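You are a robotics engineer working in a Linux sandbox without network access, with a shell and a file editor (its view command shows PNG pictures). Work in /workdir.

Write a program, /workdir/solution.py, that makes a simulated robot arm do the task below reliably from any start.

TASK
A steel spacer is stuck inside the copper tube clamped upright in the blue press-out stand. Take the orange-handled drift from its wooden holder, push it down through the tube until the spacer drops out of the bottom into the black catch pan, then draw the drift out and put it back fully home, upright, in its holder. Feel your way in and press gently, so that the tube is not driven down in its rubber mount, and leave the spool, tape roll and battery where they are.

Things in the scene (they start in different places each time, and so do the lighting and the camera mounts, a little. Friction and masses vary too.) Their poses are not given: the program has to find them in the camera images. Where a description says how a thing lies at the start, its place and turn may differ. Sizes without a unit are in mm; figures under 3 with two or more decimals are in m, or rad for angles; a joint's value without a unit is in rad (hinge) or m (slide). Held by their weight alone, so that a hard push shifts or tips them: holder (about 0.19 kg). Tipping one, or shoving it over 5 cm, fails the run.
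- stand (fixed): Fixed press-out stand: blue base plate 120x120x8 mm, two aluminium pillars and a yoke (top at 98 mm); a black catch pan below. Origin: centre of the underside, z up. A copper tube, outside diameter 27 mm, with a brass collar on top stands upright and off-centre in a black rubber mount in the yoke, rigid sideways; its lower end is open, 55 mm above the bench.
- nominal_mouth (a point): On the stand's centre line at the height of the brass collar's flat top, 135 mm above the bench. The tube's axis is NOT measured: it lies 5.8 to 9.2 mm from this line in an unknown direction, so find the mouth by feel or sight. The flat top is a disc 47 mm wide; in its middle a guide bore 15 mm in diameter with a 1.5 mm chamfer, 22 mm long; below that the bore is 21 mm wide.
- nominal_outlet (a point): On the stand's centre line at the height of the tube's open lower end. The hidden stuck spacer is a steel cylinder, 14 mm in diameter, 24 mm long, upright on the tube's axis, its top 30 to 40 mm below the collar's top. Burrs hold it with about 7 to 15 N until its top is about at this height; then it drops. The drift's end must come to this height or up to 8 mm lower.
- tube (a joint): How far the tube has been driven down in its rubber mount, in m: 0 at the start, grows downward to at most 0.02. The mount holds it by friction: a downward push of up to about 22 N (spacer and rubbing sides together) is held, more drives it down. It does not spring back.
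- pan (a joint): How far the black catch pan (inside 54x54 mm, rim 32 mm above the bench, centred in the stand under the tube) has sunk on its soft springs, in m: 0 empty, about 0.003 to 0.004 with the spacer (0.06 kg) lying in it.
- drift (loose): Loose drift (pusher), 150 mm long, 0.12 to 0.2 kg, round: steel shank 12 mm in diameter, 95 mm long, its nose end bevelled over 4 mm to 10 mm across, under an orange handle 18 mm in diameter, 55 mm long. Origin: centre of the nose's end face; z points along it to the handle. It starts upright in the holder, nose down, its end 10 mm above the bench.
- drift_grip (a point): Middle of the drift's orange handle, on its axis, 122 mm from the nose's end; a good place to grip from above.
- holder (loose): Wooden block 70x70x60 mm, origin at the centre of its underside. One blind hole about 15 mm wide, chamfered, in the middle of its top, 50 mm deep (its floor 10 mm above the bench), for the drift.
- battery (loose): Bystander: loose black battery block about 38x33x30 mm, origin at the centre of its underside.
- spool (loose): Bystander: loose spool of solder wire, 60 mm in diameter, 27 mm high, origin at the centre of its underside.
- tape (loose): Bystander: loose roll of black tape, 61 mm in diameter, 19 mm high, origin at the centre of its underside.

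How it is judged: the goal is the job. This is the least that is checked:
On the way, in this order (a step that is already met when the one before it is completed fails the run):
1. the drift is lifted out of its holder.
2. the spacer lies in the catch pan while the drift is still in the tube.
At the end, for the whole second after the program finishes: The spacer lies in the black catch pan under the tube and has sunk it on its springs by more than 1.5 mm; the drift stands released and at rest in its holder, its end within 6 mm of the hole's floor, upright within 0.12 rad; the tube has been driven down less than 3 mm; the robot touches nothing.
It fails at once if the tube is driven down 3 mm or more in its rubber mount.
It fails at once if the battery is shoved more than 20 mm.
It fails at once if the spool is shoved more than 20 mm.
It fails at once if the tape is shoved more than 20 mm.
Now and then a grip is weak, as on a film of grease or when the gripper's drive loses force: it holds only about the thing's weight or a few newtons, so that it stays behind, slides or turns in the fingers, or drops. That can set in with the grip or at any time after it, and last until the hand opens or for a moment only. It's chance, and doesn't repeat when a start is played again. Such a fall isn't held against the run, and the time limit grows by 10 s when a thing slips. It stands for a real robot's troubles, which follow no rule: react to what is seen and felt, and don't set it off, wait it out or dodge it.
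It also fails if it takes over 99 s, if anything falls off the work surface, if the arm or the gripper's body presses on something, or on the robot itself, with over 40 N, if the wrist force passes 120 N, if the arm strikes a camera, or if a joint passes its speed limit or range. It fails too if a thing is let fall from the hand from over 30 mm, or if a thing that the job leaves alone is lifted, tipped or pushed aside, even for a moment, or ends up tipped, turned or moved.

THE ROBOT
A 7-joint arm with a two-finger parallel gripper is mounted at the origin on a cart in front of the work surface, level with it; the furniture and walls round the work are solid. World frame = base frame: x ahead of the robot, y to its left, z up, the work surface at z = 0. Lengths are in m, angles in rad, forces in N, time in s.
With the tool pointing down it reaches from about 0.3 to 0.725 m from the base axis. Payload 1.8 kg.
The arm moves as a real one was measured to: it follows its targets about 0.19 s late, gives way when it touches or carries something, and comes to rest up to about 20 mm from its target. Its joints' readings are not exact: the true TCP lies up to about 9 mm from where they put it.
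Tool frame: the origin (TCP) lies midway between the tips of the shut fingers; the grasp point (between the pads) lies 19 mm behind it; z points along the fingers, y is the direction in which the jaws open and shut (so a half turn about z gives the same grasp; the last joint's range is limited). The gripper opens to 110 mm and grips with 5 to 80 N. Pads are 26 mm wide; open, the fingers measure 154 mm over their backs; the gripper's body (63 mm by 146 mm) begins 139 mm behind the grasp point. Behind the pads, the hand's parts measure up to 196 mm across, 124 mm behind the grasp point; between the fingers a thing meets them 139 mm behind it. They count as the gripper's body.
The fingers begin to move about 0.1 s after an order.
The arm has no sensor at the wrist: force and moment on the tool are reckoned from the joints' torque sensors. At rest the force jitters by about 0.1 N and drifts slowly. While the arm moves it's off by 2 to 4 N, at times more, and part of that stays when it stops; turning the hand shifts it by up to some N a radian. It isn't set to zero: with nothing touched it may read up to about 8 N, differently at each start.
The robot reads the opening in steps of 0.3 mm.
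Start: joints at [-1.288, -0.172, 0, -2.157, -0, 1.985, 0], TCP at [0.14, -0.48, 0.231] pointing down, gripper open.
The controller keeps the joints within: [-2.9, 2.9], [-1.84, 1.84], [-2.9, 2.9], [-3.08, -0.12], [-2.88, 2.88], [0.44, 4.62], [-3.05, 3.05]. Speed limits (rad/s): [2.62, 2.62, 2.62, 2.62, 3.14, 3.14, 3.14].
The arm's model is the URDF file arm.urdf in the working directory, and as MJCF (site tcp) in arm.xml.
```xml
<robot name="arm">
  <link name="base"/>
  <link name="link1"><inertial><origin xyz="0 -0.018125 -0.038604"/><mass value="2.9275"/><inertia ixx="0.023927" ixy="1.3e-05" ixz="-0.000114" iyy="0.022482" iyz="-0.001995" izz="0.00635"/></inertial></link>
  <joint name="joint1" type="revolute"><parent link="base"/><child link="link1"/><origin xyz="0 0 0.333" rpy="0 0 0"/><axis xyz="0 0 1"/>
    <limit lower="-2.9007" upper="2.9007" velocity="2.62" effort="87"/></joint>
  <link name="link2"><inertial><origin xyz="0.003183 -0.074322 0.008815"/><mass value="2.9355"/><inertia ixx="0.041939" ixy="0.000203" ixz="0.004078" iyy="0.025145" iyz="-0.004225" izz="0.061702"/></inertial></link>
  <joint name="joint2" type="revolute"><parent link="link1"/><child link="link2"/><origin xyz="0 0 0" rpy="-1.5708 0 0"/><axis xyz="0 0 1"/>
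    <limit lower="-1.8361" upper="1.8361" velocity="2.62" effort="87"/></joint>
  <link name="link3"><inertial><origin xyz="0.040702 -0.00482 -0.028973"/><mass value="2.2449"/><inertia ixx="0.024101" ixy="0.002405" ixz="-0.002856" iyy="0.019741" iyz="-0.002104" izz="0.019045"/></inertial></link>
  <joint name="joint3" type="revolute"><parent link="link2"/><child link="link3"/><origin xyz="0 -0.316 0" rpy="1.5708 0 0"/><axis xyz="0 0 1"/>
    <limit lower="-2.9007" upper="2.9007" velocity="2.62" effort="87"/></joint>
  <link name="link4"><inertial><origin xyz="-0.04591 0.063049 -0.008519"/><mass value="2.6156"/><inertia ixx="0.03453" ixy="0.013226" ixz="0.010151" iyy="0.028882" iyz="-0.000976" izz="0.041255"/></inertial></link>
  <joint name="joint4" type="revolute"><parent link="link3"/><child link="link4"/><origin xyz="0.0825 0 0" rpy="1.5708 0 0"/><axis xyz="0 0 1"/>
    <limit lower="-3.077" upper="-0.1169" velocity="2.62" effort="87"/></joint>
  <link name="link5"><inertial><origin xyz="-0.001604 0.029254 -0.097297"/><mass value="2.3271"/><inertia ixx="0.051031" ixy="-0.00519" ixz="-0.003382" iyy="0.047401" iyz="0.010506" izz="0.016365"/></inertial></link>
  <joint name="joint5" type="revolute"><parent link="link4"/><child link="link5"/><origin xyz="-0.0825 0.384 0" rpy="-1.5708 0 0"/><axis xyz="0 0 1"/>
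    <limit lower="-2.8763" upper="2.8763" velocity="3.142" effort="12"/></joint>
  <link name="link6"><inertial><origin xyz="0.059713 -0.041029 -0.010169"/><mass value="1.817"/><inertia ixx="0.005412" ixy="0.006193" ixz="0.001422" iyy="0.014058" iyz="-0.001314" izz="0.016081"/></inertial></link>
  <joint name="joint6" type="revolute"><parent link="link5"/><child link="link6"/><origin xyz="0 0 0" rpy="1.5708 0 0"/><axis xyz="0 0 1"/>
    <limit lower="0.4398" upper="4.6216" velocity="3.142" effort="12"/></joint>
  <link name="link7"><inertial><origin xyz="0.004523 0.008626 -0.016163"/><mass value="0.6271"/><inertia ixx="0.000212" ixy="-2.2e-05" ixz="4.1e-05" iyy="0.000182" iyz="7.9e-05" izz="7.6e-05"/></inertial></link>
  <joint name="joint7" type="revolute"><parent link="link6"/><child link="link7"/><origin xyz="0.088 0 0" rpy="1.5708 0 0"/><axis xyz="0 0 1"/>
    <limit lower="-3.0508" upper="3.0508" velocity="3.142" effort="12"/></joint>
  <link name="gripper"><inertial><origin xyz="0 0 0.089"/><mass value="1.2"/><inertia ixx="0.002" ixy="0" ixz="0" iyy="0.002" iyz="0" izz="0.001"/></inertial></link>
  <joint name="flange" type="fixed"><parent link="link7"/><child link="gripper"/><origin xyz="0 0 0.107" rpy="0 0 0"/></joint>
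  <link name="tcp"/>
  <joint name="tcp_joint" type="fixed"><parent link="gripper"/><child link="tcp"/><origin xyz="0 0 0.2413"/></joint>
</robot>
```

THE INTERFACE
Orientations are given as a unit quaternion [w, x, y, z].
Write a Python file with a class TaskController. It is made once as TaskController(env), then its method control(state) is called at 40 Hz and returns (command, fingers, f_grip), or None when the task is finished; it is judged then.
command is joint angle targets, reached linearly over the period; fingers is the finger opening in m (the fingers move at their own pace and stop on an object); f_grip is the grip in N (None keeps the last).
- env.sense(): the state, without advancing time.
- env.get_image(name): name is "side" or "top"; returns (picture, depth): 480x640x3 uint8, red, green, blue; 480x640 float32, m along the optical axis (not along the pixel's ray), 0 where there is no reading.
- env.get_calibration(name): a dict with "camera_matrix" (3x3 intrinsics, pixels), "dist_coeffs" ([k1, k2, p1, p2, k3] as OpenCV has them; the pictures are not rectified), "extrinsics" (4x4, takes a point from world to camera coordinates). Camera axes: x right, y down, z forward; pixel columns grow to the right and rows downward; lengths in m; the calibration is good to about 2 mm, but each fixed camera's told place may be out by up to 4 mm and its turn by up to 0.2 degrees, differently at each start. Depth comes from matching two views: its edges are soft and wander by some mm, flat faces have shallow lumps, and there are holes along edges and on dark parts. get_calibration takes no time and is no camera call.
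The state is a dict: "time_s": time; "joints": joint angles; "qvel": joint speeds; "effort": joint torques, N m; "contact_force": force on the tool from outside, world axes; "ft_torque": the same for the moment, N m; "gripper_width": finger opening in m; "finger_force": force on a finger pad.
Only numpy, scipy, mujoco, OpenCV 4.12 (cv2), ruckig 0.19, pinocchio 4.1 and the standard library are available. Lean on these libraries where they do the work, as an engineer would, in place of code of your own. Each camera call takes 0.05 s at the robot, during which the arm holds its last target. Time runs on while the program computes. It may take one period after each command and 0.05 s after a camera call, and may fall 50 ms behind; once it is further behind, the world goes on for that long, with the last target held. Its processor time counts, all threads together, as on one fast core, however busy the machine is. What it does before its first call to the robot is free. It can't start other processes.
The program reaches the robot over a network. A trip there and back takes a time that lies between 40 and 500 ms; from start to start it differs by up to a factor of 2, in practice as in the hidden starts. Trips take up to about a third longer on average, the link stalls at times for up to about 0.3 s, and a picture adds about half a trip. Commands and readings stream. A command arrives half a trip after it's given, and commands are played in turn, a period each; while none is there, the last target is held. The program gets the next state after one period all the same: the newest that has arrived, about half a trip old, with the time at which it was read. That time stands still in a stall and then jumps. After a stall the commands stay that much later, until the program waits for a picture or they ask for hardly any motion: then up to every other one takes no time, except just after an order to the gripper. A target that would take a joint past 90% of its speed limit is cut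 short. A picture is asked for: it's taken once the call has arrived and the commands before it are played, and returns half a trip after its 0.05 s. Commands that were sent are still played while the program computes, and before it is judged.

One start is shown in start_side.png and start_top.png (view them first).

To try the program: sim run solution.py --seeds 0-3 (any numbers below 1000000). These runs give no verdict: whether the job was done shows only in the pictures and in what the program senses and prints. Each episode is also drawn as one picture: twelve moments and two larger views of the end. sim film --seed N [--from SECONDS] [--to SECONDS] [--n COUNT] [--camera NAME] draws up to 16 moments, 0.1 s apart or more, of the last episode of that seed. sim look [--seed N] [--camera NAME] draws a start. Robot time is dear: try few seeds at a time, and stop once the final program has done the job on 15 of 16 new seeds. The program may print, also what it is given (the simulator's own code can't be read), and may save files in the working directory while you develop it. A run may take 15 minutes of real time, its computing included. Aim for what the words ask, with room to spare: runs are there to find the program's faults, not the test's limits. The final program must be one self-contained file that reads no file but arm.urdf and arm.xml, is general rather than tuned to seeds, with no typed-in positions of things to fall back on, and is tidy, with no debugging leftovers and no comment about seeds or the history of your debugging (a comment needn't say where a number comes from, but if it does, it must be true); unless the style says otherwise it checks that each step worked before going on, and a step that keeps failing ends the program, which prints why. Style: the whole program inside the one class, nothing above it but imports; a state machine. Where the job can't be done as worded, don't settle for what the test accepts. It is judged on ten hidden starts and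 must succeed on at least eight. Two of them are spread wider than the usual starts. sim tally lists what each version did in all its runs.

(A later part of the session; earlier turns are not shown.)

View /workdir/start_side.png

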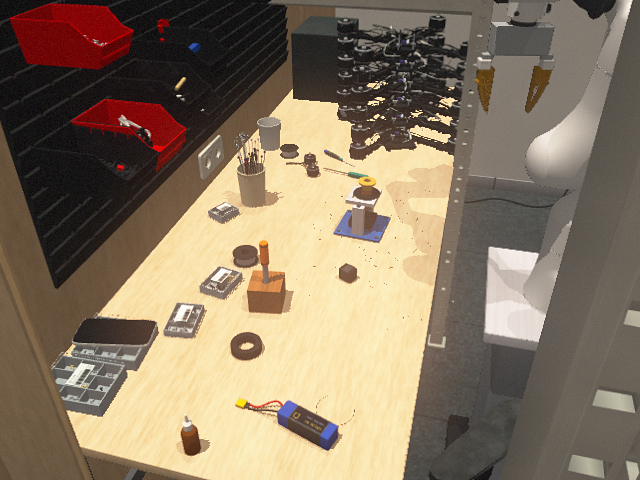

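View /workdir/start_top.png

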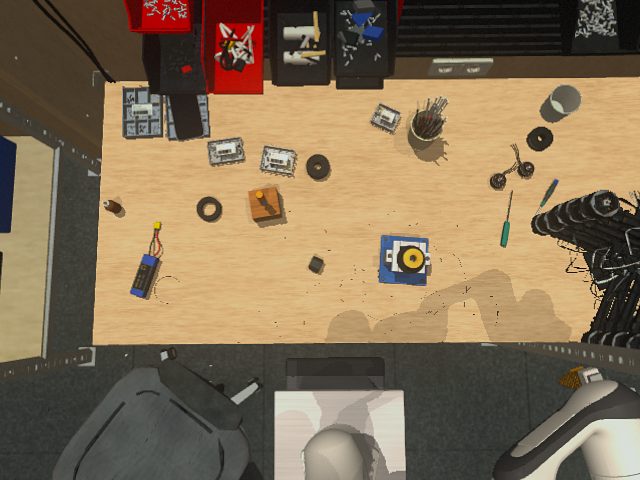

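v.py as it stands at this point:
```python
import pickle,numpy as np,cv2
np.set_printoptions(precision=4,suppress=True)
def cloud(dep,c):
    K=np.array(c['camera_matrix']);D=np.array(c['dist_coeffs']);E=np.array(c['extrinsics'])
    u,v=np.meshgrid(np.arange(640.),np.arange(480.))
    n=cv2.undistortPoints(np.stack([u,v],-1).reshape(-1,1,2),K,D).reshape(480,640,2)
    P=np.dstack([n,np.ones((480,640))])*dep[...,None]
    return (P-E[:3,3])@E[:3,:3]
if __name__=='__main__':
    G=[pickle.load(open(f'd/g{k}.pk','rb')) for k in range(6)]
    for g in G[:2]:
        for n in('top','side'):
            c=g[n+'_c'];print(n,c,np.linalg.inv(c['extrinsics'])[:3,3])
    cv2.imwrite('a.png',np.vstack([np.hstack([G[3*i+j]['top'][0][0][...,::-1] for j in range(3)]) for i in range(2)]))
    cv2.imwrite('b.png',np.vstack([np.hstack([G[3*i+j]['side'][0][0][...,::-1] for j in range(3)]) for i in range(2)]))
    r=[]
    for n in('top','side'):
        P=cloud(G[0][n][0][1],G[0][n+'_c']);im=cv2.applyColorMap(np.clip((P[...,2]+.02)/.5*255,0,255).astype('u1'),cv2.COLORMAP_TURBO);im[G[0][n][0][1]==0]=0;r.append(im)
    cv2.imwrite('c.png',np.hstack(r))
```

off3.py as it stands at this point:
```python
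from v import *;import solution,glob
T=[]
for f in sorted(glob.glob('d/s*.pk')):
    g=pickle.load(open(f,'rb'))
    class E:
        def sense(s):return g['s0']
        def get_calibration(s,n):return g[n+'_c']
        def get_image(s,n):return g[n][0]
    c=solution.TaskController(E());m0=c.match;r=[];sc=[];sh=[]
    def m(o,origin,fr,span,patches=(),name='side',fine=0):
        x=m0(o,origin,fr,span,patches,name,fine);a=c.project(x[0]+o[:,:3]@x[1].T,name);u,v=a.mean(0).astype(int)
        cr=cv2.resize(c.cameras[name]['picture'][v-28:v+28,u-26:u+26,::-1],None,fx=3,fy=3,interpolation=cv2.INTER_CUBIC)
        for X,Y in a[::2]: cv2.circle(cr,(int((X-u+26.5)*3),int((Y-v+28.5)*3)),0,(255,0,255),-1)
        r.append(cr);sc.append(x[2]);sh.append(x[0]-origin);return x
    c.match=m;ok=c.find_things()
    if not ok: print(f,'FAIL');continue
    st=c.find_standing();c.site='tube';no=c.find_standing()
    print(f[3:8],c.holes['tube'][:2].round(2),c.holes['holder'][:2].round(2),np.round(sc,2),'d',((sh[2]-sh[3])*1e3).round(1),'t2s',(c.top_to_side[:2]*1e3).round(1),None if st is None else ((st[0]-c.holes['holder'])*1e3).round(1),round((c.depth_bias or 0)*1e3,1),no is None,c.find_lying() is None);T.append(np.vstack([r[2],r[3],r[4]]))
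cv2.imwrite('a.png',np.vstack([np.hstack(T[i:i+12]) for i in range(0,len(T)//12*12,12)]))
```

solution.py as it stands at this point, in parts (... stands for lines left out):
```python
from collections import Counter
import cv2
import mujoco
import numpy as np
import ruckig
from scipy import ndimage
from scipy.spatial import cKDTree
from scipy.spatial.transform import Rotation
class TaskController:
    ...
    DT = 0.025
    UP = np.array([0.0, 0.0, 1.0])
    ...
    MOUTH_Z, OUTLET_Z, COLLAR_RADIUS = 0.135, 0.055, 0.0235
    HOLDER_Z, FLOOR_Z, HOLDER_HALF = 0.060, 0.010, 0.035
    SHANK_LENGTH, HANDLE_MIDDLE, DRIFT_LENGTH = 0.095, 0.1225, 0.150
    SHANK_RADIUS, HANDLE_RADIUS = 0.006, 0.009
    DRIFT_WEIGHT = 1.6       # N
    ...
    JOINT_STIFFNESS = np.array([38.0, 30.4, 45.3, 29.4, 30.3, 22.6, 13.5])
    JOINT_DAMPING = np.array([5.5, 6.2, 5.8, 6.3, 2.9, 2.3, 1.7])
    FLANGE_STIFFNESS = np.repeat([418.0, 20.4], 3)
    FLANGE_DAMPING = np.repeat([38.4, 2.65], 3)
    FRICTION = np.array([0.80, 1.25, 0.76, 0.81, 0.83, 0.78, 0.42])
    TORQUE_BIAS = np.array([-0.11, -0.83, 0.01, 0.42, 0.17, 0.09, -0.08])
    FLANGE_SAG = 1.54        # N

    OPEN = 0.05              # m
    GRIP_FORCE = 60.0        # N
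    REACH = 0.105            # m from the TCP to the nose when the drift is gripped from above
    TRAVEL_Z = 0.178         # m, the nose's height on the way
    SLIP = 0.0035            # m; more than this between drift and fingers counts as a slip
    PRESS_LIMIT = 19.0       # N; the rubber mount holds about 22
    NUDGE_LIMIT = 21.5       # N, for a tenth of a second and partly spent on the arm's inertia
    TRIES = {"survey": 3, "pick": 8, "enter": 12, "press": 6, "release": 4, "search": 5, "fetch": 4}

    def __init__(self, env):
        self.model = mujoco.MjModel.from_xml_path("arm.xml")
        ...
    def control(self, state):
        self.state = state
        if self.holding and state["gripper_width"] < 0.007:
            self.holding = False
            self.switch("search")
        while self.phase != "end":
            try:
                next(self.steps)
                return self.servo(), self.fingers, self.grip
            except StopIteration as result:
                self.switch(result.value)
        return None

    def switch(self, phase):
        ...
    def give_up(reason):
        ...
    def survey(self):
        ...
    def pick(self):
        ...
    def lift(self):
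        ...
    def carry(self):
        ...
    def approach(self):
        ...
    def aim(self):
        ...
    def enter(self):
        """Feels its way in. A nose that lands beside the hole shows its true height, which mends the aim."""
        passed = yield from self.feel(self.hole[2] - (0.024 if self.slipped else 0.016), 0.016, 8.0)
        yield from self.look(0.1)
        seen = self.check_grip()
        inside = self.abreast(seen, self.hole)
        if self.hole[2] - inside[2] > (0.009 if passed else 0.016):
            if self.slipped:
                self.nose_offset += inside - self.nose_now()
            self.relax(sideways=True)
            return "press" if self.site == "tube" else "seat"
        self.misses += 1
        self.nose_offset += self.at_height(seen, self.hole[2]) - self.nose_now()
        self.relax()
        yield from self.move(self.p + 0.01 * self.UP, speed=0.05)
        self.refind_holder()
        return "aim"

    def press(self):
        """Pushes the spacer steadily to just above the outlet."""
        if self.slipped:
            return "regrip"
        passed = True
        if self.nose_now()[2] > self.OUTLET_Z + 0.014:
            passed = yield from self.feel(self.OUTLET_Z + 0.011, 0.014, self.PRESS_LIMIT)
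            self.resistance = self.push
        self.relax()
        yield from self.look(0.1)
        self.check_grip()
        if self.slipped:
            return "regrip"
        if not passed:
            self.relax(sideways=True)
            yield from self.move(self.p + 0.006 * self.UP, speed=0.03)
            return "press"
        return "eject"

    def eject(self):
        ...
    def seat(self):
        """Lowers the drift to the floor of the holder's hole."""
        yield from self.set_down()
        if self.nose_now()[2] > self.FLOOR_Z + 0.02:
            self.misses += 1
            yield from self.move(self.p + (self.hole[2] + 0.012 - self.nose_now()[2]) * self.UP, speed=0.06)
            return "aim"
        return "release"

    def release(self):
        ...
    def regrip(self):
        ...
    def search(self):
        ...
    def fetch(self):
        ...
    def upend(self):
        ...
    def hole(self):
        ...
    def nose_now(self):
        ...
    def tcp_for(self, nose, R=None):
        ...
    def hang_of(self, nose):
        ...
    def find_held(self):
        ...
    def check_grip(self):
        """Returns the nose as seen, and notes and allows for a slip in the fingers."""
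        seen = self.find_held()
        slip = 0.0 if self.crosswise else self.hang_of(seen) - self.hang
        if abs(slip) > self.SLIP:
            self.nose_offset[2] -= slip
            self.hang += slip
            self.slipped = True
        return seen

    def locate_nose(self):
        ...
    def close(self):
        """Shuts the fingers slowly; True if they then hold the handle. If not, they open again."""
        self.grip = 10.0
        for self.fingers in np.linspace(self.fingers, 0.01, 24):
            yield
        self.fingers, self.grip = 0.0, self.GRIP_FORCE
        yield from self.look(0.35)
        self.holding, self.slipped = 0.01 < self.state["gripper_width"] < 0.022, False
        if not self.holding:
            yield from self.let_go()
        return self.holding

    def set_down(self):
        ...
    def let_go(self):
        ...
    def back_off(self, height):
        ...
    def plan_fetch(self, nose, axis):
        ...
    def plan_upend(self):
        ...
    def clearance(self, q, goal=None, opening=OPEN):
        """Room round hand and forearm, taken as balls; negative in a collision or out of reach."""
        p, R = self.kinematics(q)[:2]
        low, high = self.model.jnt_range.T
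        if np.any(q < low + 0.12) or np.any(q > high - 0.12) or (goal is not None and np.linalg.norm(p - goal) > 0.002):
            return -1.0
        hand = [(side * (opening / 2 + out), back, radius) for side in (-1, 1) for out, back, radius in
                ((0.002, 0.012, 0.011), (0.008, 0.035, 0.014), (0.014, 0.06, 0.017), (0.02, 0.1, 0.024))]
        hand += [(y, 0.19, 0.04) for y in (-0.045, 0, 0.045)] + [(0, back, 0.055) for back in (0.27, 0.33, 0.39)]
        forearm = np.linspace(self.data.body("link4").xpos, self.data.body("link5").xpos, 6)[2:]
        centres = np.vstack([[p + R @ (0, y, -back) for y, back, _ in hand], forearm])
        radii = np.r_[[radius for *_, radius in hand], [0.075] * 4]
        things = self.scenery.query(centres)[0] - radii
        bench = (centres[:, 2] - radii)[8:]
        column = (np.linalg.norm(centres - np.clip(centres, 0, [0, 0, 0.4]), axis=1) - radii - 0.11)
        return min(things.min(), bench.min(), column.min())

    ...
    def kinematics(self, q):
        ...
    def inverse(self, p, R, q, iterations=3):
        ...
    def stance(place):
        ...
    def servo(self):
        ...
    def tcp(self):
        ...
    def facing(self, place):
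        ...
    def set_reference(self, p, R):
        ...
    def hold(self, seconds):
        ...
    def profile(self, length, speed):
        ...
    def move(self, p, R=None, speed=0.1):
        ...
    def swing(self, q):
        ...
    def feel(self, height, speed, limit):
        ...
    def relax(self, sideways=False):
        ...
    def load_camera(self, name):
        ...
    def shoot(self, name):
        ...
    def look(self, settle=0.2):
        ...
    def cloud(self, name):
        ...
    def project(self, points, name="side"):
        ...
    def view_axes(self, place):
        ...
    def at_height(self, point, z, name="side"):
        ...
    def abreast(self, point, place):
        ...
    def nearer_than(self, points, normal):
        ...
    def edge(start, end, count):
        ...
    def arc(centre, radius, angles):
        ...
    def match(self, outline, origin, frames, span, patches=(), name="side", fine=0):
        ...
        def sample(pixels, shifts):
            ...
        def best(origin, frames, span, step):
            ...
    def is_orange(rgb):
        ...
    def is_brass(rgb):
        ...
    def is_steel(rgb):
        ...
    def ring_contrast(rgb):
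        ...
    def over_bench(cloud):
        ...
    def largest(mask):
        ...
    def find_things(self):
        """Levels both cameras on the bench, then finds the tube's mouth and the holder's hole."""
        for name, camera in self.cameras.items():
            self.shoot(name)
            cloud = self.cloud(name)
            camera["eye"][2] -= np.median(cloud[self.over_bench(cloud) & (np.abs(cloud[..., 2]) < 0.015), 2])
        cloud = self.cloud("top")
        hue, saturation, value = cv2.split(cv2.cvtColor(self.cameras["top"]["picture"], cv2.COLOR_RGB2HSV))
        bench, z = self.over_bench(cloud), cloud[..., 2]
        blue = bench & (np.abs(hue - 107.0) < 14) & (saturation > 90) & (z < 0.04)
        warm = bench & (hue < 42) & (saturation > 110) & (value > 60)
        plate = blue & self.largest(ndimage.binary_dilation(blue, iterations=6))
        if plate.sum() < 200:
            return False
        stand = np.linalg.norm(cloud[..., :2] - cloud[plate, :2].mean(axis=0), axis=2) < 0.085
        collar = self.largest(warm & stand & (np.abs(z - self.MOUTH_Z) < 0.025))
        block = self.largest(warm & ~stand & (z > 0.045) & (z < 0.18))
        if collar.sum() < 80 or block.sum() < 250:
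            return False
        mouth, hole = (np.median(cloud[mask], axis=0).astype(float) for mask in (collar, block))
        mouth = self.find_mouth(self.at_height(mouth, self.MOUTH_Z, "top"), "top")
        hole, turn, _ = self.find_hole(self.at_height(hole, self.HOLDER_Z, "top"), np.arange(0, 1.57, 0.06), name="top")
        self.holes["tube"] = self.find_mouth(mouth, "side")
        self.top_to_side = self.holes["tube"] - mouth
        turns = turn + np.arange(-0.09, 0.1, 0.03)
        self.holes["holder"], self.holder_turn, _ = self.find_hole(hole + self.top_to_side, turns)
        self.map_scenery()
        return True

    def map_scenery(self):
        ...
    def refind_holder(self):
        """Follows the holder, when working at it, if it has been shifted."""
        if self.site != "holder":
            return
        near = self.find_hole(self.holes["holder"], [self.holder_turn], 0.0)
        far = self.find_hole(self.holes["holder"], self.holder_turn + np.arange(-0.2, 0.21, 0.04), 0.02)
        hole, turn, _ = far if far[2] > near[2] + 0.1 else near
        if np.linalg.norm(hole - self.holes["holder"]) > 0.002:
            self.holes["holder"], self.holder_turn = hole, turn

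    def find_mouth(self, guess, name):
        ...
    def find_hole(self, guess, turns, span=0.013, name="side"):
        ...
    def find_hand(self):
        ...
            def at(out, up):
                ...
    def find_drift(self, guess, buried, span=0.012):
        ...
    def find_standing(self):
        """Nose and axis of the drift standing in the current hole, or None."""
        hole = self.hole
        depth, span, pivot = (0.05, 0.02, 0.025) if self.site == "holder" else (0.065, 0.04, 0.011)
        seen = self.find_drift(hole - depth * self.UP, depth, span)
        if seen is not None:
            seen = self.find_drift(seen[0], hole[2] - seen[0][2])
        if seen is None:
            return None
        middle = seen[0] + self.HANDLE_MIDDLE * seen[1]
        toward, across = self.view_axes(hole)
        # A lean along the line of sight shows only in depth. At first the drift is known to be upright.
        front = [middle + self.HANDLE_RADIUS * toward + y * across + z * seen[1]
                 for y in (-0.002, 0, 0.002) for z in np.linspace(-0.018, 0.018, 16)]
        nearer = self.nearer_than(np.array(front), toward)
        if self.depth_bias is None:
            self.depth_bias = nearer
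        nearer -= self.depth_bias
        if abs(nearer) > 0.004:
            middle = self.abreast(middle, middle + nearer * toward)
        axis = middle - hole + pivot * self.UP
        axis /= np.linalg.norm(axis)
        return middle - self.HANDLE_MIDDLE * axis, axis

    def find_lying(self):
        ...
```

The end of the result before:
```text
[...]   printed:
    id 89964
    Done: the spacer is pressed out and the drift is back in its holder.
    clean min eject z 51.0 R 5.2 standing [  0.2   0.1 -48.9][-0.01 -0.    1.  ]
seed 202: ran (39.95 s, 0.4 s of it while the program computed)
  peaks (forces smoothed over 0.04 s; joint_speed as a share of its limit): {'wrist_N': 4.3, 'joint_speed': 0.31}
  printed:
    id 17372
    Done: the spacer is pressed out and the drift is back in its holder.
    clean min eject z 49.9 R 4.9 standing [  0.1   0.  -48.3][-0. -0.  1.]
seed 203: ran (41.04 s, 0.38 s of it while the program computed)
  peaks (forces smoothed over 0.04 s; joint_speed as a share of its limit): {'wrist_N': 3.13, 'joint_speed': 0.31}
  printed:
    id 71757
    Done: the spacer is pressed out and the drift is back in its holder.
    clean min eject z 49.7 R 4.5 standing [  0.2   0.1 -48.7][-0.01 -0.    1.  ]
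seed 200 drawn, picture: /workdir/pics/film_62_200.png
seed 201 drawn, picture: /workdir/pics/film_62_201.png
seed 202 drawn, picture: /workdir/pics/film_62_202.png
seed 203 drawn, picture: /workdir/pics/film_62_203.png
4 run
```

```bash
cd /workdir; cat > chk.py <<'E'
import sys;from v import *;import solution
T=[]
for i in sys.argv[1:]:
    o=pickle.load(open(f'd/r{i}.pk','rb'));S=[p for p in o['pics'] if p['name']=='side']
    class E:
        def sense(s):return S[0]['st']
        def get_calibration(s,n):return o['cal'][n]
    c=solution.TaskController(E());r=[];m=[]
    for p in (S[0],S[-1]):
        c.cameras['side'].update(eye=S[-1]['eye'],smooth=cv2.GaussianBlur(p['im'].astype('f4'),(5,5),.7));m.append(c.abreast(c.find_mouth(o['mouth'],'side'),o['mouth'])[2])
        u,v=c.project(o['mouth']*[1,1,0]+[0,0,.07]).astype(int)
        im=(255*(p['im'][v-42:v+42,u-30:u+30,::-1]/255)**.6).astype('u1');r.append(cv2.resize(im,None,fx=4,fy=4,interpolation=cv2.INTER_CUBIC))
    L=o['log'];e=[l for l in L if l['tag'] in('press','eject')];F=np.array([l['contact_force'][2] for l in e]);z=np.array([l['nose'][2] for l in e])
    print(i,'collar sank %.1f mm'%((m[0]-m[1])*1e3),'Fz on spacer minus Fz at end of stroke %.1f'%(np.median(F[(z<.09)&(z>.067)])-np.median(F[z<.056])),'min finger force',min(l['finger_force'] for l in L if l['tag'] in('lift','carry','approach','aim','enter','press','eject')).__round__(0));cv2.putText(r[0],i,(2,14),0,.5,(255,0,0),2);T.append(np.vstack(r))
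while len(T)%8 and len(T)>8:T.append(T[0]*0)
cv2.imwrite('a.png',np.vstack([np.hstack(T[i:i+8]) for i in range(0,len(T),8)]))
E
python chk.py 98310 04290 89964 17372 71757 68537 19788
sed -e "s/glob.glob('d\/s\*.pk')/['d\/s39475.pk','d\/s39386.pk','d\/s82801.pk']/; s/fx=3,fy=3/fx=8,fy=8/; s/5)\*3)/5)*8)/g; s/,0,(255/,2,(255/; s/np.vstack(\[r\[2\],r\[3\],r\[4\]\])/np.hstack(r[:4])/; s/^cv2.imwrite.*/cv2.imwrite('b.png',np.vstack(T))/" off3.py > off4.py; python off4.py
```

View /workdir/a.png

View /workdir/b.png

```text
98310 collar sank 0.0 mm Fz on spacer minus Fz at end of stroke 3.1 min finger force 0.0
04290 collar sank 20.1 mm Fz on spacer minus Fz at end of stroke 4.1 min finger force 60.0
89964 collar sank 0.6 mm Fz on spacer minus Fz at end of stroke 5.1 min finger force 60.0
17372 collar sank 0.0 mm Fz on spacer minus Fz at end of stroke 5.8 min finger force 60.0
71757 collar sank -0.0 mm Fz on spacer minus Fz at end of stroke 4.6 min finger force 60.0
68537 collar sank 0.3 mm Fz on spacer minus Fz at end of stroke 4.1 min finger force 0.0
19788 collar sank 0.0 mm Fz on spacer minus Fz at end of stroke 3.0 min finger force 0.0
39386 [ 0.44 -0.13] [0.55 0.12] [1.42 0.74 0.91 0.72 1.37 1.37 0.86] d [-5.3 -2.   1.7] t2s [ 2.5 -1.3] [  0.2   0.1 -49.4] -2.6 True True
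39475 [0.56 0.11] [ 0.63 -0.06] [1.37 0.84 1.17 1.08 1.66 1.66 1.5  1.32] d [-6.5 -2.3 -4.1] t2s [0.4 2.2] [  0.1   0.  -49.1] -10.2 False True
82801 [0.41 0.22] [ 0.65 -0.25] [1.46 0.74 0.91 0.82 1.32 1.32 0.46] d [2.  1.  0.5] t2s [-2.3 -5.5] [  0.1   0.  -49.4] -3.7 True True
```

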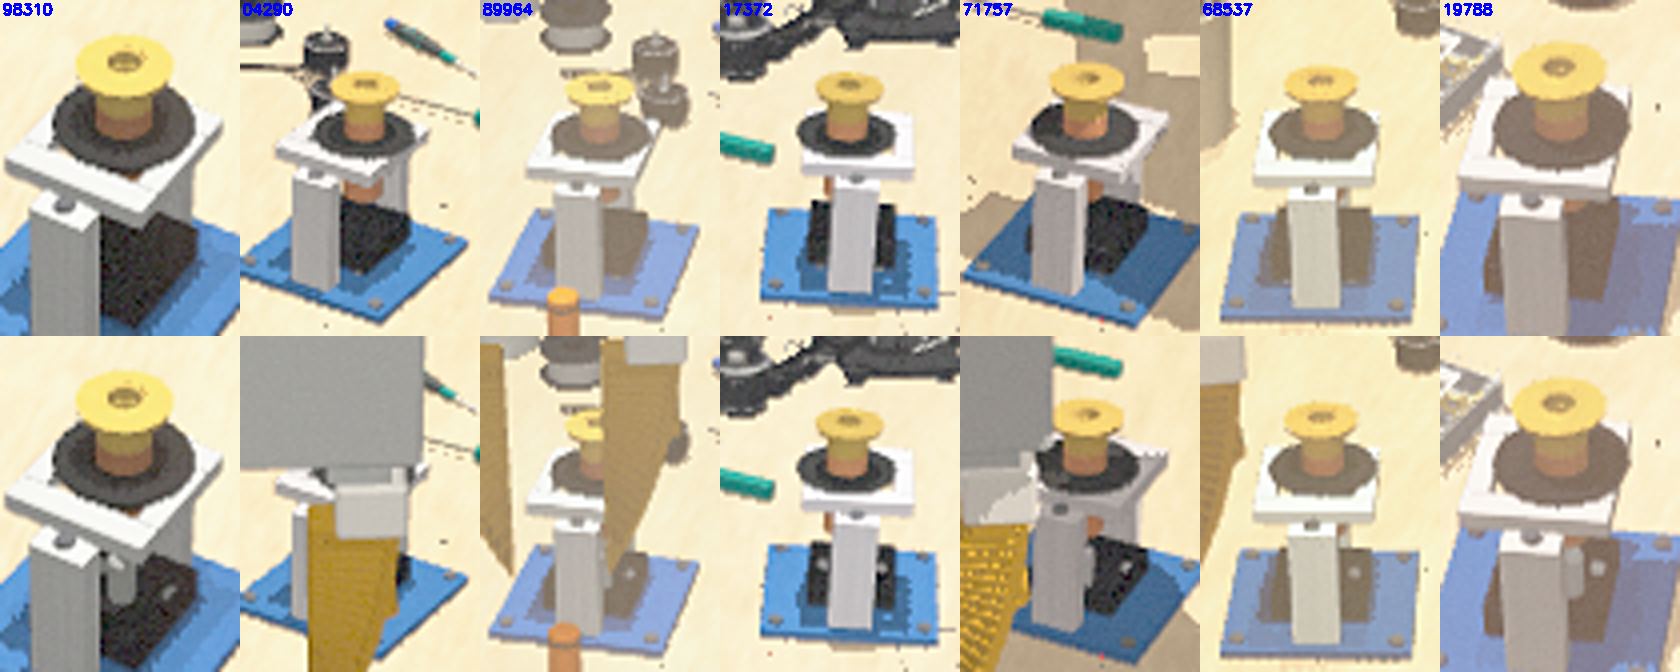

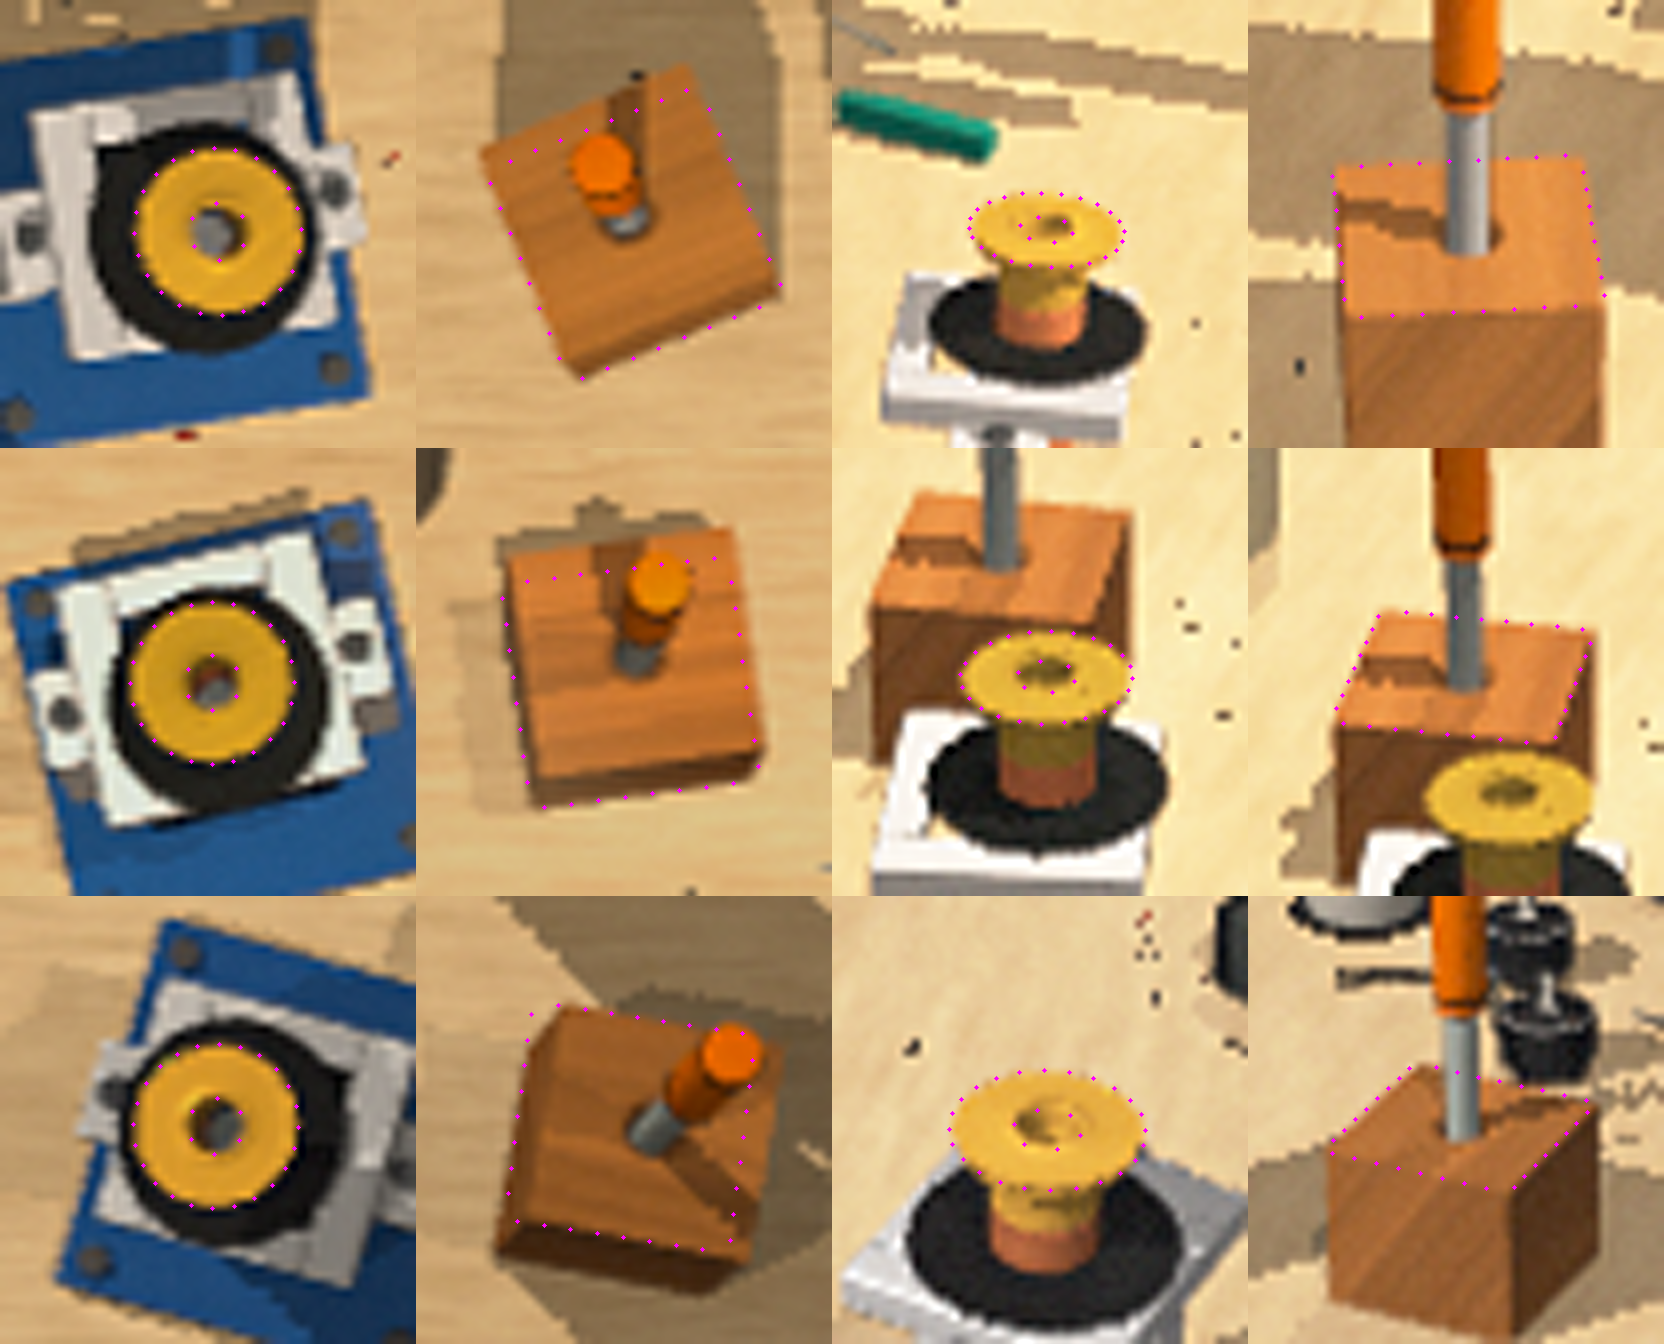

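```bash
cd /workdir; python - <<'E'
s=open('solution.py').read()
def rep(a,b):
    global s
    assert s.count(a)==1,a
    s=s.replace(a,b)
rep("self.find_hole(hole + self.top_to_side, turns)","self.find_hole(hole + self.top_to_side, turns, 0.02)")
rep('''        if abs(nearer) > 0.004:
            middle = self.abreast(middle, middle + nearer * toward)
''','''        middle = self.abreast(middle, middle + (nearer - np.clip(nearer, -0.004, 0.004)) * toward)
''')
rep('''            self.nose_offset[2] -= slip
''','''            print(f"The drift has slipped {abs(slip) * 1000:.0f} mm in the fingers during '{self.phase}'.")
            self.nose_offset[2] -= slip
''')
rep('''            self.holding = False
            self.switch("search")''','''            print(f"The drift has left the fingers during '{self.phase}'.")
            self.holding = False
            self.switch("search")''')
rep('''        self.misses += 1
        self.nose_offset += self.at_height''','''        print(f"The nose did not enter the {self.site}; aiming again.")
        self.misses += 1
        self.nose_offset += self.at_height''')
rep('''        self.relax()
        if self.slipped:
            return "regrip"
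        if not self.spacer_out:''','''        self.relax()
        if self.spacer_out:
            print(f"The spacer gave way to {self.resistance:.1f} N; the nose is {seen[2] * 1000:.0f} mm above the bench.")
        if self.slipped:
            return "regrip"
        if not self.spacer_out:''')
rep('''        if not self.holding:
            yield from self.let_go()''','''        if not self.holding:
            print("The fingers have missed the handle.")
            yield from self.let_go()''')
rep('''        if np.linalg.norm(hole - self.holes["holder"]) > 0.002:
''','''        shift = np.linalg.norm(hole - self.holes["holder"])
        if shift > 0.002:
            print(f"The holder is seen {shift * 1000:.0f} mm from where it was.")
''')
rep("column = (np.linalg.norm(centres - np.clip(centres, 0, [0, 0, 0.4]), axis=1) - radii - 0.11)","column = np.linalg.norm(centres - np.clip(centres, 0, [0, 0, 0.4]), axis=1) - radii - 0.11")
rep('''# m; more than this between drift and fingers counts as a slip''','''# m; a larger shift of the drift in the fingers counts as a slip''')
open('solution.py','w').write(s)
E
python off3.py | grep -c "True True"; awk 'length>120' solution.py; sed -n '/- cameras/,$p' solution.py; sim run solution.py --seeds 300-307
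```

```text
35
            print(f"The spacer gave way to {self.resistance:.1f} N; the nose is {seen[2] * 1000:.0f} mm above the bench.")
                jump = cv2.transform((sample(pixels + normal, shifts) - sample(pixels - normal, shifts)) ** 2, np.ones((1, 3)))
    # ------------------------------------------------------------------ cameras

    def load_camera(self, name):
        told = self.env.get_calibration(name)
        matrix, distortion = np.array(told["camera_matrix"]), np.array(told["dist_coeffs"])
        pose = np.linalg.inv(told["extrinsics"])
        pixels = np.dstack(np.meshgrid(np.arange(640.0), np.arange(480.0)))
        flat = cv2.undistortPoints(pixels.reshape(-1, 1, 2), matrix, distortion).reshape(480, 640, 2)
        rays = np.dstack([flat, np.ones((480, 640))]) @ pose[:3, :3].T
        return dict(matrix=matrix, distortion=distortion, turn=pose[:3, :3], eye=pose[:3, 3],
                    rays=rays.astype(np.float32))

    def shoot(self, name):
        camera = self.cameras[name]
        asked = self.env.sense()["time_s"]
        camera["picture"], camera["depth"] = self.env.get_image(name)
        self.state = self.env.sense()
        self.lag = np.clip(0.9 * (self.state["time_s"] - asked), 0.15, self.lag)
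        camera["smooth"] = cv2.GaussianBlur(camera["picture"].astype(np.float32), (5, 5), 0.7)

    def look(self, settle=0.2):
        """Lets the arm come to rest and takes a side picture."""
        yield from self.hold(settle)
        self.shoot("side")

    def cloud(self, name):
        camera = self.cameras[name]
        return camera["rays"] * camera["depth"][..., None] + camera["eye"].astype(np.float32)

    def project(self, points, name="side"):
        camera = self.cameras[name]
        local = (np.reshape(points, (-1, 3)) - camera["eye"]) @ camera["turn"]
        pixels = cv2.projectPoints(local, np.zeros(3), np.zeros(3), camera["matrix"], camera["distortion"])[0]
        return pixels.reshape(np.shape(points)[:-1] + (2,))

    def view_axes(self, place):
        """Level unit vectors at a place: toward the side camera, and across its view."""
        toward = (self.cameras["side"]["eye"] - place) * [1, 1, 0]
        toward /= np.linalg.norm(toward)
        return toward, np.cross(self.UP, toward)

    def at_height(self, point, z, name="side"):
        """The point at height z on the camera's line of sight through `point`."""
        ray = point - self.cameras[name]["eye"]
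        return point + ray * (z - point[2]) / ray[2]

    def abreast(self, point, place):
        """The point on the side camera's line of sight through `point` that is as far off as `place`."""
        ray, toward = point - self.cameras["side"]["eye"], self.view_axes(place)[0]
        return point + ray * ((place - point) @ toward) / (ray @ toward)

    def nearer_than(self, points, normal):
        """How far the side camera's depth puts a face in front of these points; 0 without readings."""
        u, v = np.clip(np.rint(self.project(points)).astype(int), 0, [639, 479]).T
        nearer = (self.cloud("side")[v, u] - points) @ normal
        nearer = nearer[np.abs(nearer) < 0.025]
        return np.median(nearer) if len(nearer) > len(points) / 4 else 0.0

    # ------------------------------------------------------------------ finding things

    @staticmethod
    def edge(start, end, count):
        """Points on a straight edge, each with its direction: rows of (point, tangent)."""
        points = np.linspace(start, end, count + 2)[1:-1]
        return np.hstack([points, np.tile(np.subtract(end, start), (count, 1))])

    @staticmethod
    def arc(centre, radius, angles):
        """The same for a level circle."""
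        c, s = np.cos(angles), np.sin(angles)
        return np.c_[centre + radius * np.c_[c, s, 0 * c], -s, c, 0 * c]

    def match(self, outline, origin, frames, span, patches=(), name="side", fine=0):
        """Slides and turns an outline over the picture until it lies on the edges there.

        `patches` are pairs of points and a test of their colours that adds to the score; the
        first `fine` of them also count below a pixel. Returns the origin, frame and score.
        """
        image = self.cameras[name]["smooth"]
        centre = self.project(origin, name)
        probe = np.c_[self.view_axes(origin)[1], self.UP if name == "side" else self.view_axes(origin)[0]]
        metres = probe @ np.linalg.inv((self.project(origin + 0.001 * probe.T, name) - centre).T / 0.001)

        def sample(pixels, shifts):
            where = (shifts[:, None] + pixels).astype(np.float32)
            return cv2.remap(image, where, None, cv2.INTER_LINEAR, borderMode=cv2.BORDER_REPLICATE)

        def best(origin, frames, span, step):
            shifts = np.dstack(np.meshgrid(*[np.arange(-s, s + step / 2, step) for s in span])).reshape(-1, 2)
            scores = []
            for frame in frames:
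                points = origin + outline[:, :3] @ frame.T
                pixels = self.project(points, name)
                along = self.project(points + 0.001 * outline[:, 3:] @ frame.T, name) - pixels
                normal = 0.8 * along[:, ::-1] * [1, -1] / np.linalg.norm(along, axis=1, keepdims=True)
                jump = cv2.transform((sample(pixels + normal, shifts) - sample(pixels - normal, shifts)) ** 2, np.ones((1, 3)))
                score = np.log1p(np.sqrt(jump) / 40).mean(1)
                for spots, test in patches if step >= 1 else patches[:fine]:
                    score += test(sample(self.project(origin + spots @ frame.T, name), shifts)).mean(1)
                scores.append(score)
            i, j = np.unravel_index(np.argmax(scores), np.shape(scores))
            return origin + metres @ shifts[j], i, scores[i][j]

        origin, i, _ = best(origin, frames, np.ceil(np.array(span) / np.linalg.norm(metres, axis=0)), 1.0)
        origin, j, _ = best(origin, frames[max(0, i - 1):i + 2], (1.5, 1.5), 0.3)
        frame = frames[max(0, i - 1) + j]
        origin, _, score = best(origin, [frame], (0.5, 0.5), 0.1)
        return origin, frame, score

    @staticmethod
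    def is_orange(rgb):
        r, g, b = np.moveaxis(rgb, -1, 0)
        return (r - b > 50) & (b < 0.58 * r) & (g - b < 0.56 * (r - b))

    @staticmethod
    def is_brass(rgb):
        r, g, b = np.moveaxis(rgb, -1, 0)
        return (r > 90) & (b < 0.6 * g)

    @staticmethod
    def is_steel(rgb):
        r, g, b = np.moveaxis(rgb, -1, 0)
        return (g > 55) & (g < 205) & (np.abs(r - b) < 0.28 * g)

    @staticmethod
    def ring_contrast(rgb):
        """For points below, on and above the handle's two dark rings: how much darker the rings are."""
        below, ring, above = np.split(rgb[..., 0] - rgb[..., 2], 3, axis=1)
        return 1.5 * np.clip((below + above - 2 * ring) / (np.abs(below + above) + 40), -0.3, 0.3)

    @staticmethod
    def over_bench(cloud):
        return (cloud[..., 0] > 0.28) & (cloud[..., 0] < 0.73) & (np.abs(cloud[..., 1]) < 0.42)

    @staticmethod
    def largest(mask):
        labels, _ = ndimage.label(mask)
        return mask & (labels == np.argmax(np.bincount(labels[mask], minlength=1)))

    def find_things(self):
        """Levels both cameras on the bench, then finds the tube's mouth and the holder's hole."""
        for name, camera in self.cameras.items():
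            self.shoot(name)
            cloud = self.cloud(name)
            camera["eye"][2] -= np.median(cloud[self.over_bench(cloud) & (np.abs(cloud[..., 2]) < 0.015), 2])
        cloud = self.cloud("top")
        hue, saturation, value = cv2.split(cv2.cvtColor(self.cameras["top"]["picture"], cv2.COLOR_RGB2HSV))
        bench, z = self.over_bench(cloud), cloud[..., 2]
        blue = bench & (np.abs(hue - 107.0) < 14) & (saturation > 90) & (z < 0.04)
        warm = bench & (hue < 42) & (saturation > 110) & (value > 60)
        plate = blue & self.largest(ndimage.binary_dilation(blue, iterations=6))
        if plate.sum() < 200:
            return False
        stand = np.linalg.norm(cloud[..., :2] - cloud[plate, :2].mean(axis=0), axis=2) < 0.085
        collar = self.largest(warm & stand & (np.abs(z - self.MOUTH_Z) < 0.025))
        block = self.largest(warm & ~stand & (z > 0.045) & (z < 0.18))
        if collar.sum() < 80 or block.sum() < 250:
            return False
        mouth, hole = (np.median(cloud[mask], axis=0).astype(float) for mask in (collar, block))
        mouth = self.find_mouth(self.at_height(mouth, self.MOUTH_Z, "top"), "top")
        hole, turn, _ = self.find_hole(self.at_height(hole, self.HOLDER_Z, "top"), np.arange(0, 1.57, 0.06), name="top")
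        self.holes["tube"] = self.find_mouth(mouth, "side")
        self.top_to_side = self.holes["tube"] - mouth
        turns = turn + np.arange(-0.09, 0.1, 0.03)
        self.holes["holder"], self.holder_turn, _ = self.find_hole(hole + self.top_to_side, turns, 0.02)
        self.map_scenery()
        return True

    def map_scenery(self):
        """Keeps the well-seen centimetre cells above the bench, without the robot and the drift."""
        points = np.vstack([self.cloud(name)[camera["depth"] > 0] for name, camera in self.cameras.items()])
        x, y, z = points.T
        robot = (x < 0.27) & (y > -0.54)
        drift = (np.linalg.norm(points[:, :2] - self.holes["holder"][:2], axis=1) < 0.05) & (z > 0.066)
        points = points[(z > 0.016) & (np.abs(points) < 0.99).all(axis=1) & ~robot & ~drift]
        cells = np.ravel_multi_index((points.T * 100 + 100).astype(int), (200, 200, 200))
        _, first, count = np.unique(cells, return_index=True, return_counts=True)
        self.scenery = cKDTree(points[first[count > 5]])

    def refind_holder(self):
        """Follows the holder, when working at it, if it has been shifted."""
        if self.site != "holder":
            return
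        near = self.find_hole(self.holes["holder"], [self.holder_turn], 0.0)
        far = self.find_hole(self.holes["holder"], self.holder_turn + np.arange(-0.2, 0.21, 0.04), 0.02)
        hole, turn, _ = far if far[2] > near[2] + 0.1 else near
        shift = np.linalg.norm(hole - self.holes["holder"])
        if shift > 0.002:
            print(f"The holder is seen {shift * 1000:.0f} mm from where it was.")
            self.holes["holder"], self.holder_turn = hole, turn

    def find_mouth(self, guess, name):
        """The centre of the brass collar's top."""
        ring = np.linspace(0, 2 * np.pi, 48, endpoint=False)
        outline = np.vstack([self.arc(np.zeros(3), self.COLLAR_RADIUS, ring), self.arc(np.zeros(3), 0.008, ring[::4])])
        spots = self.arc(np.zeros(3), 0.017, ring[::3])[:, :3]
        found = self.match(outline, guess, [np.eye(3)], (0.019, 0.012), [(spots, self.is_brass)], name)[0]
        return self.at_height(found, self.MOUTH_Z, name)

    def find_hole(self, guess, turns, span=0.013, name="side"):
        """The centre and turn of the holder's top, and the score of the match."""
        corners = self.HOLDER_HALF * np.array([[1, 1, 0], [-1, 1, 0], [-1, -1, 0], [1, -1, 0], [1, 1, 0]])
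        outline = np.vstack([self.edge(a, b, 16) for a, b in zip(corners, corners[1:])])
        frames = Rotation.from_rotvec(np.outer(turns, self.UP)).as_matrix()
        found, frame, score = self.match(outline, guess, frames, (span, span), name=name)
        return self.at_height(found, self.HOLDER_Z, name), np.arctan2(frame[1, 0], frame[0, 0]), score

    def find_hand(self):
        """The TCP as the side camera sees it: the outline gives the direction, the flat faces the distance."""
        p, R = self.tcp()
        frame, gap = R * [-1, 1, -1], self.state["gripper_width"] / 2
        finger, body = 0.013, 0.0242
        back = [(0.0015, -0.002), (0.011, 0.0175), (0.020, 0.0375), (0.028, 0.0575), (0.035, 0.077)]
        edges, faces = [], []
        for side in (-1, 1):
            def at(out, up):
                return finger, side * (gap + out), up
            edges += [self.edge(at(*a), at(*b), 5) for a, b in zip(back, back[1:])]
            edges += [self.edge(at(0, 0.05), at(0, 0.11), 14), self.edge(at(0.014, 0.119), at(0.04, 0.119), 10),
                      self.edge((body, side * 0.05, 0.16), (body, side * 0.073, 0.16), 4)]
            faces += [at(out, up) for out in np.linspace(0.009, 0.024, 8) for up in np.linspace(0.07, 0.11, 18)]
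            faces += [(body, side * out, up) for out in np.linspace(0, 0.055, 20) for up in np.linspace(0.172, 0.2, 10)]
        found = self.match(np.vstack(edges), p + self.hand_offset, [frame], (0.018, 0.018))[0]
        nearer = self.nearer_than(found + np.array(faces) @ frame.T, frame[:, 0])
        found = self.abreast(found, found + nearer * frame[:, 0])
        self.hand_offset = found - p
        return found

    def find_drift(self, guess, buried, span=0.012):
        """Nose and axis of the near-upright drift, as far from the side camera as `guess`; or None.

        `buried` is how much of the shank is expected to be hidden in a hole.
        """
        r, s, low, high = self.HANDLE_RADIUS, self.SHANK_RADIUS, self.SHANK_LENGTH, self.DRIFT_LENGTH
        front, bare = np.linspace(-1.0, 1.0, 8), max(buried, 0) + 0.004
        edges = [self.arc(self.UP * low, r, front), self.arc(self.UP * high, r, front + np.pi)]
        edges += [self.edge((0, y, low), (0, y, high), 8) for y in (-r, r)]
        handle = np.array([(0, y, z) for y in (-0.003, 0.003) for z in np.linspace(low, high, 12)])
        rings = np.array([self.arc(self.UP * (z + dz), r, 0.5 * front)[:, :3] for dz in (-0.0035, 0, 0.0035)
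                          for z in (low + 0.005, high - 0.005)]).reshape(-1, 3)
        patches = [(rings, self.ring_contrast), (handle, self.is_orange)]
        if bare < low - 0.015:
            edges += [self.edge((0, y, bare), (0, y, low - 0.005), int((low - bare) / 0.006)) for y in (-s, s)]
            patches.append((np.linspace(bare, low - 0.01, 12)[:, None] * self.UP, lambda rgb: 0.4 * self.is_steel(rgb)))
        if buried < -0.005:
            edges.append(self.arc(np.zeros(3), 0.005, front))
        toward, across = self.view_axes(guess)
        leans = np.linspace(-0.036, 0.036, 7) if self.holding else np.linspace(-0.12, 0.12, 17)
        frames = Rotation.from_rotvec(np.outer(leans, toward)).as_matrix() @ np.c_[toward, across, self.UP]
        nose, frame, score = self.match(np.vstack(edges), guess, frames, (0.018, span), patches, fine=1)
        u, v = np.clip(np.rint(self.project(nose + handle @ frame.T)).astype(int), 0, [639, 479]).T
        orange = self.is_orange(self.cameras["side"]["smooth"][v, u]).mean()
        found = orange > 0.15 if self.holding else orange > 0.4 and score > 0.8
        return (nose, frame[:, 2]) if found else None

    def find_standing(self):
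        """Nose and axis of the drift standing in the current hole, or None."""
        hole = self.hole
        depth, span, pivot = (0.05, 0.02, 0.025) if self.site == "holder" else (0.065, 0.04, 0.011)
        seen = self.find_drift(hole - depth * self.UP, depth, span)
        if seen is not None:
            seen = self.find_drift(seen[0], hole[2] - seen[0][2])
        if seen is None:
            return None
        middle = seen[0] + self.HANDLE_MIDDLE * seen[1]
        toward, across = self.view_axes(hole)
        # A lean along the line of sight shows only in depth. At first the drift is known to be upright.
        front = [middle + self.HANDLE_RADIUS * toward + y * across + z * seen[1]
                 for y in (-0.002, 0, 0.002) for z in np.linspace(-0.018, 0.018, 16)]
        nearer = self.nearer_than(np.array(front), toward)
        if self.depth_bias is None:
            self.depth_bias = nearer
        nearer -= self.depth_bias
        middle = self.abreast(middle, middle + (nearer - np.clip(nearer, -0.004, 0.004)) * toward)
        axis = middle - hole + pivot * self.UP
        axis /= np.linalg.norm(axis)
        return middle - self.HANDLE_MIDDLE * axis, axis

    def find_lying(self):
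        """Nose and axis of the drift lying on the bench, from a new top picture; or None."""
        self.shoot("top")
        cloud = self.cloud("top")
        hue, saturation, value = cv2.split(cv2.cvtColor(self.cameras["top"]["picture"], cv2.COLOR_RGB2HSV))
        low = self.over_bench(cloud) & (cloud[..., 2] < 0.045)
        low &= np.linalg.norm(cloud[..., :2] - (self.holes["holder"] - self.top_to_side)[:2], axis=2) > 0.05
        bright = low & (hue < 25) & (saturation > np.median(saturation[low]) + 55) & (value > 90)
        handle = self.largest(ndimage.binary_opening(ndimage.binary_closing(bright), np.ones((3, 3))))
        if handle.sum() < 50:
            return None
        z = max(np.percentile(cloud[handle, 2], 70) - 0.007, self.HANDLE_RADIUS)
        z = z if z > 0.013 else self.HANDLE_RADIUS
        rays, eye = self.cameras["top"]["rays"][handle], self.cameras["top"]["eye"]
        points = eye + rays * ((z - eye[2]) / rays[:, 2:])
        length = np.linalg.eigh(np.cov(points[:, :2].T))[1][:, 1]
        turns = np.arctan2(length[1], length[0]) + np.add.outer([0, np.pi], np.arange(-0.2, 0.21, 0.02)).ravel()
        end, nose = self.DRIFT_LENGTH - self.HANDLE_MIDDLE, -self.HANDLE_MIDDLE
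        r, s = self.HANDLE_RADIUS, self.SHANK_RADIUS
        edges = [self.edge((-end, y, 0), (end, y, 0), 10) for y in (-r, r)]
        edges += [self.edge((nose, y, 0), (-end, y, 0), 18) for y in (-s, s)]
        edges += [self.edge((x, -s, 0), (x, s, 0), 4) for x in (nose, -end, end)]
        shank = np.linspace((nose + 0.005, 0, 0), (-end - 0.005, 0, 0), 16)
        frames = Rotation.from_rotvec(np.outer(turns, self.UP)).as_matrix()
        middle, frame, _ = self.match(np.vstack(edges), points.mean(axis=0), frames, (0.008, 0.008),
                                      [(shank, self.is_steel)], "top")
        axis = frame[:, 0] + self.UP * (z - s) / self.SHANK_LENGTH
        axis /= np.linalg.norm(axis)
        return middle + self.top_to_side + nose * axis, axis
seed 300: ran (49.93 s, 0.24 s of it while the program computed)
  peaks (forces smoothed over 0.04 s; joint_speed as a share of its limit): {'wrist_N': 4.22, 'joint_speed': 0.35}
  printed:
    The drift has left the fingers during 'lift'.
    The spacer gave way to 4.5 N; the nose is 51 mm above the bench.
    Done: the spacer is pressed out and the drift is back in its holder.
seed 301: ran (39.01 s, 0.29 s of it while the program computed)
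  peaks (forces smoothed over 0.04 s; joint_speed as a share of its limit): {'wrist_N': 3.43, 'joint_speed': 0.31}
  printed:
    The spacer gave way to 4.3 N; the nose is 51 mm above the bench.
    Done: the spacer is pressed out and the drift is back in its holder.
seed 302: ran (37.82 s, 0.27 s of it while the program computed)
  peaks (forces smoothed over 0.04 s; joint_speed as a share of its limit): {'wrist_N': 3.47, 'joint_speed': 0.32}
  printed:
    The spacer gave way to 3.4 N; the nose is 48 mm above the bench.
    Done: the spacer is pressed out and the drift is back in its holder.
seed 303: ran (40.62 s, 0.23 s of it while the program computed)
  peaks (forces smoothed over 0.04 s; joint_speed as a share of its limit): {'wrist_N': 3.2, 'joint_speed': 0.31}
  printed:
    The spacer gave way to 4.9 N; the nose is 50 mm above the bench.
    Done: the spacer is pressed out and the drift is back in its holder.
seed 304: ran (40.7 s, 0.33 s of it while the program computed)
  peaks (forces smoothed over 0.04 s; joint_speed as a share of its limit): {'wrist_N': 3.05, 'joint_speed': 0.33}
  printed:
    The spacer gave way to 3.4 N; the nose is 51 mm above the bench.
    Done: the spacer is pressed out and the drift is back in its holder.
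seed 305: ran (49.11 s, 0.28 s of it while the program computed)
  peaks (forces smoothed over 0.04 s; joint_speed as a share of its limit): {'wrist_N': 3.2, 'joint_speed': 0.37}
  printed:
    The drift has slipped 7 mm in the fingers during 'lift'.
    The spacer gave way to 4.9 N; the nose is 53 mm above the bench.
    Done: the spacer is pressed out and the drift is back in its holder.
seed 306: ran (39.85 s, 0.23 s of it while the program computed)
  peaks (forces smoothed over 0.04 s; joint_speed as a share of its limit): {'wrist_N': 3.09, 'joint_speed': 0.32}
  printed:
    The spacer gave way to 4.4 N; the nose is 51 mm above the bench.
    Done: the spacer is pressed out and the drift is back in its holder.
seed 307: ran (39.54 s, 0.28 s of it while the program computed)
  peaks (forces smoothed over 0.04 s; joint_speed as a share of its limit): {'wrist_N': 3.23, 'joint_speed': 0.31}
  printed:
    The spacer gave way to 4.1 N; the nose is 51 mm above the bench.
    Done: the spacer is pressed out and the drift is back in its holder.
seed 300 drawn, picture: /workdir/pics/film_70_300.png
seed 301 drawn, picture: /workdir/pics/film_70_301.png
seed 302 drawn, picture: /workdir/pics/film_70_302.png
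seed 303 drawn, picture: /workdir/pics/film_70_303.png
seed 304 drawn, picture: /workdir/pics/film_70_304.png
seed 305 drawn, picture: /workdir/pics/film_70_305.png
seed 306 drawn, picture: /workdir/pics/film_70_306.png
seed 307 drawn, picture: /workdir/pics/film_70_307.png
8 run
```

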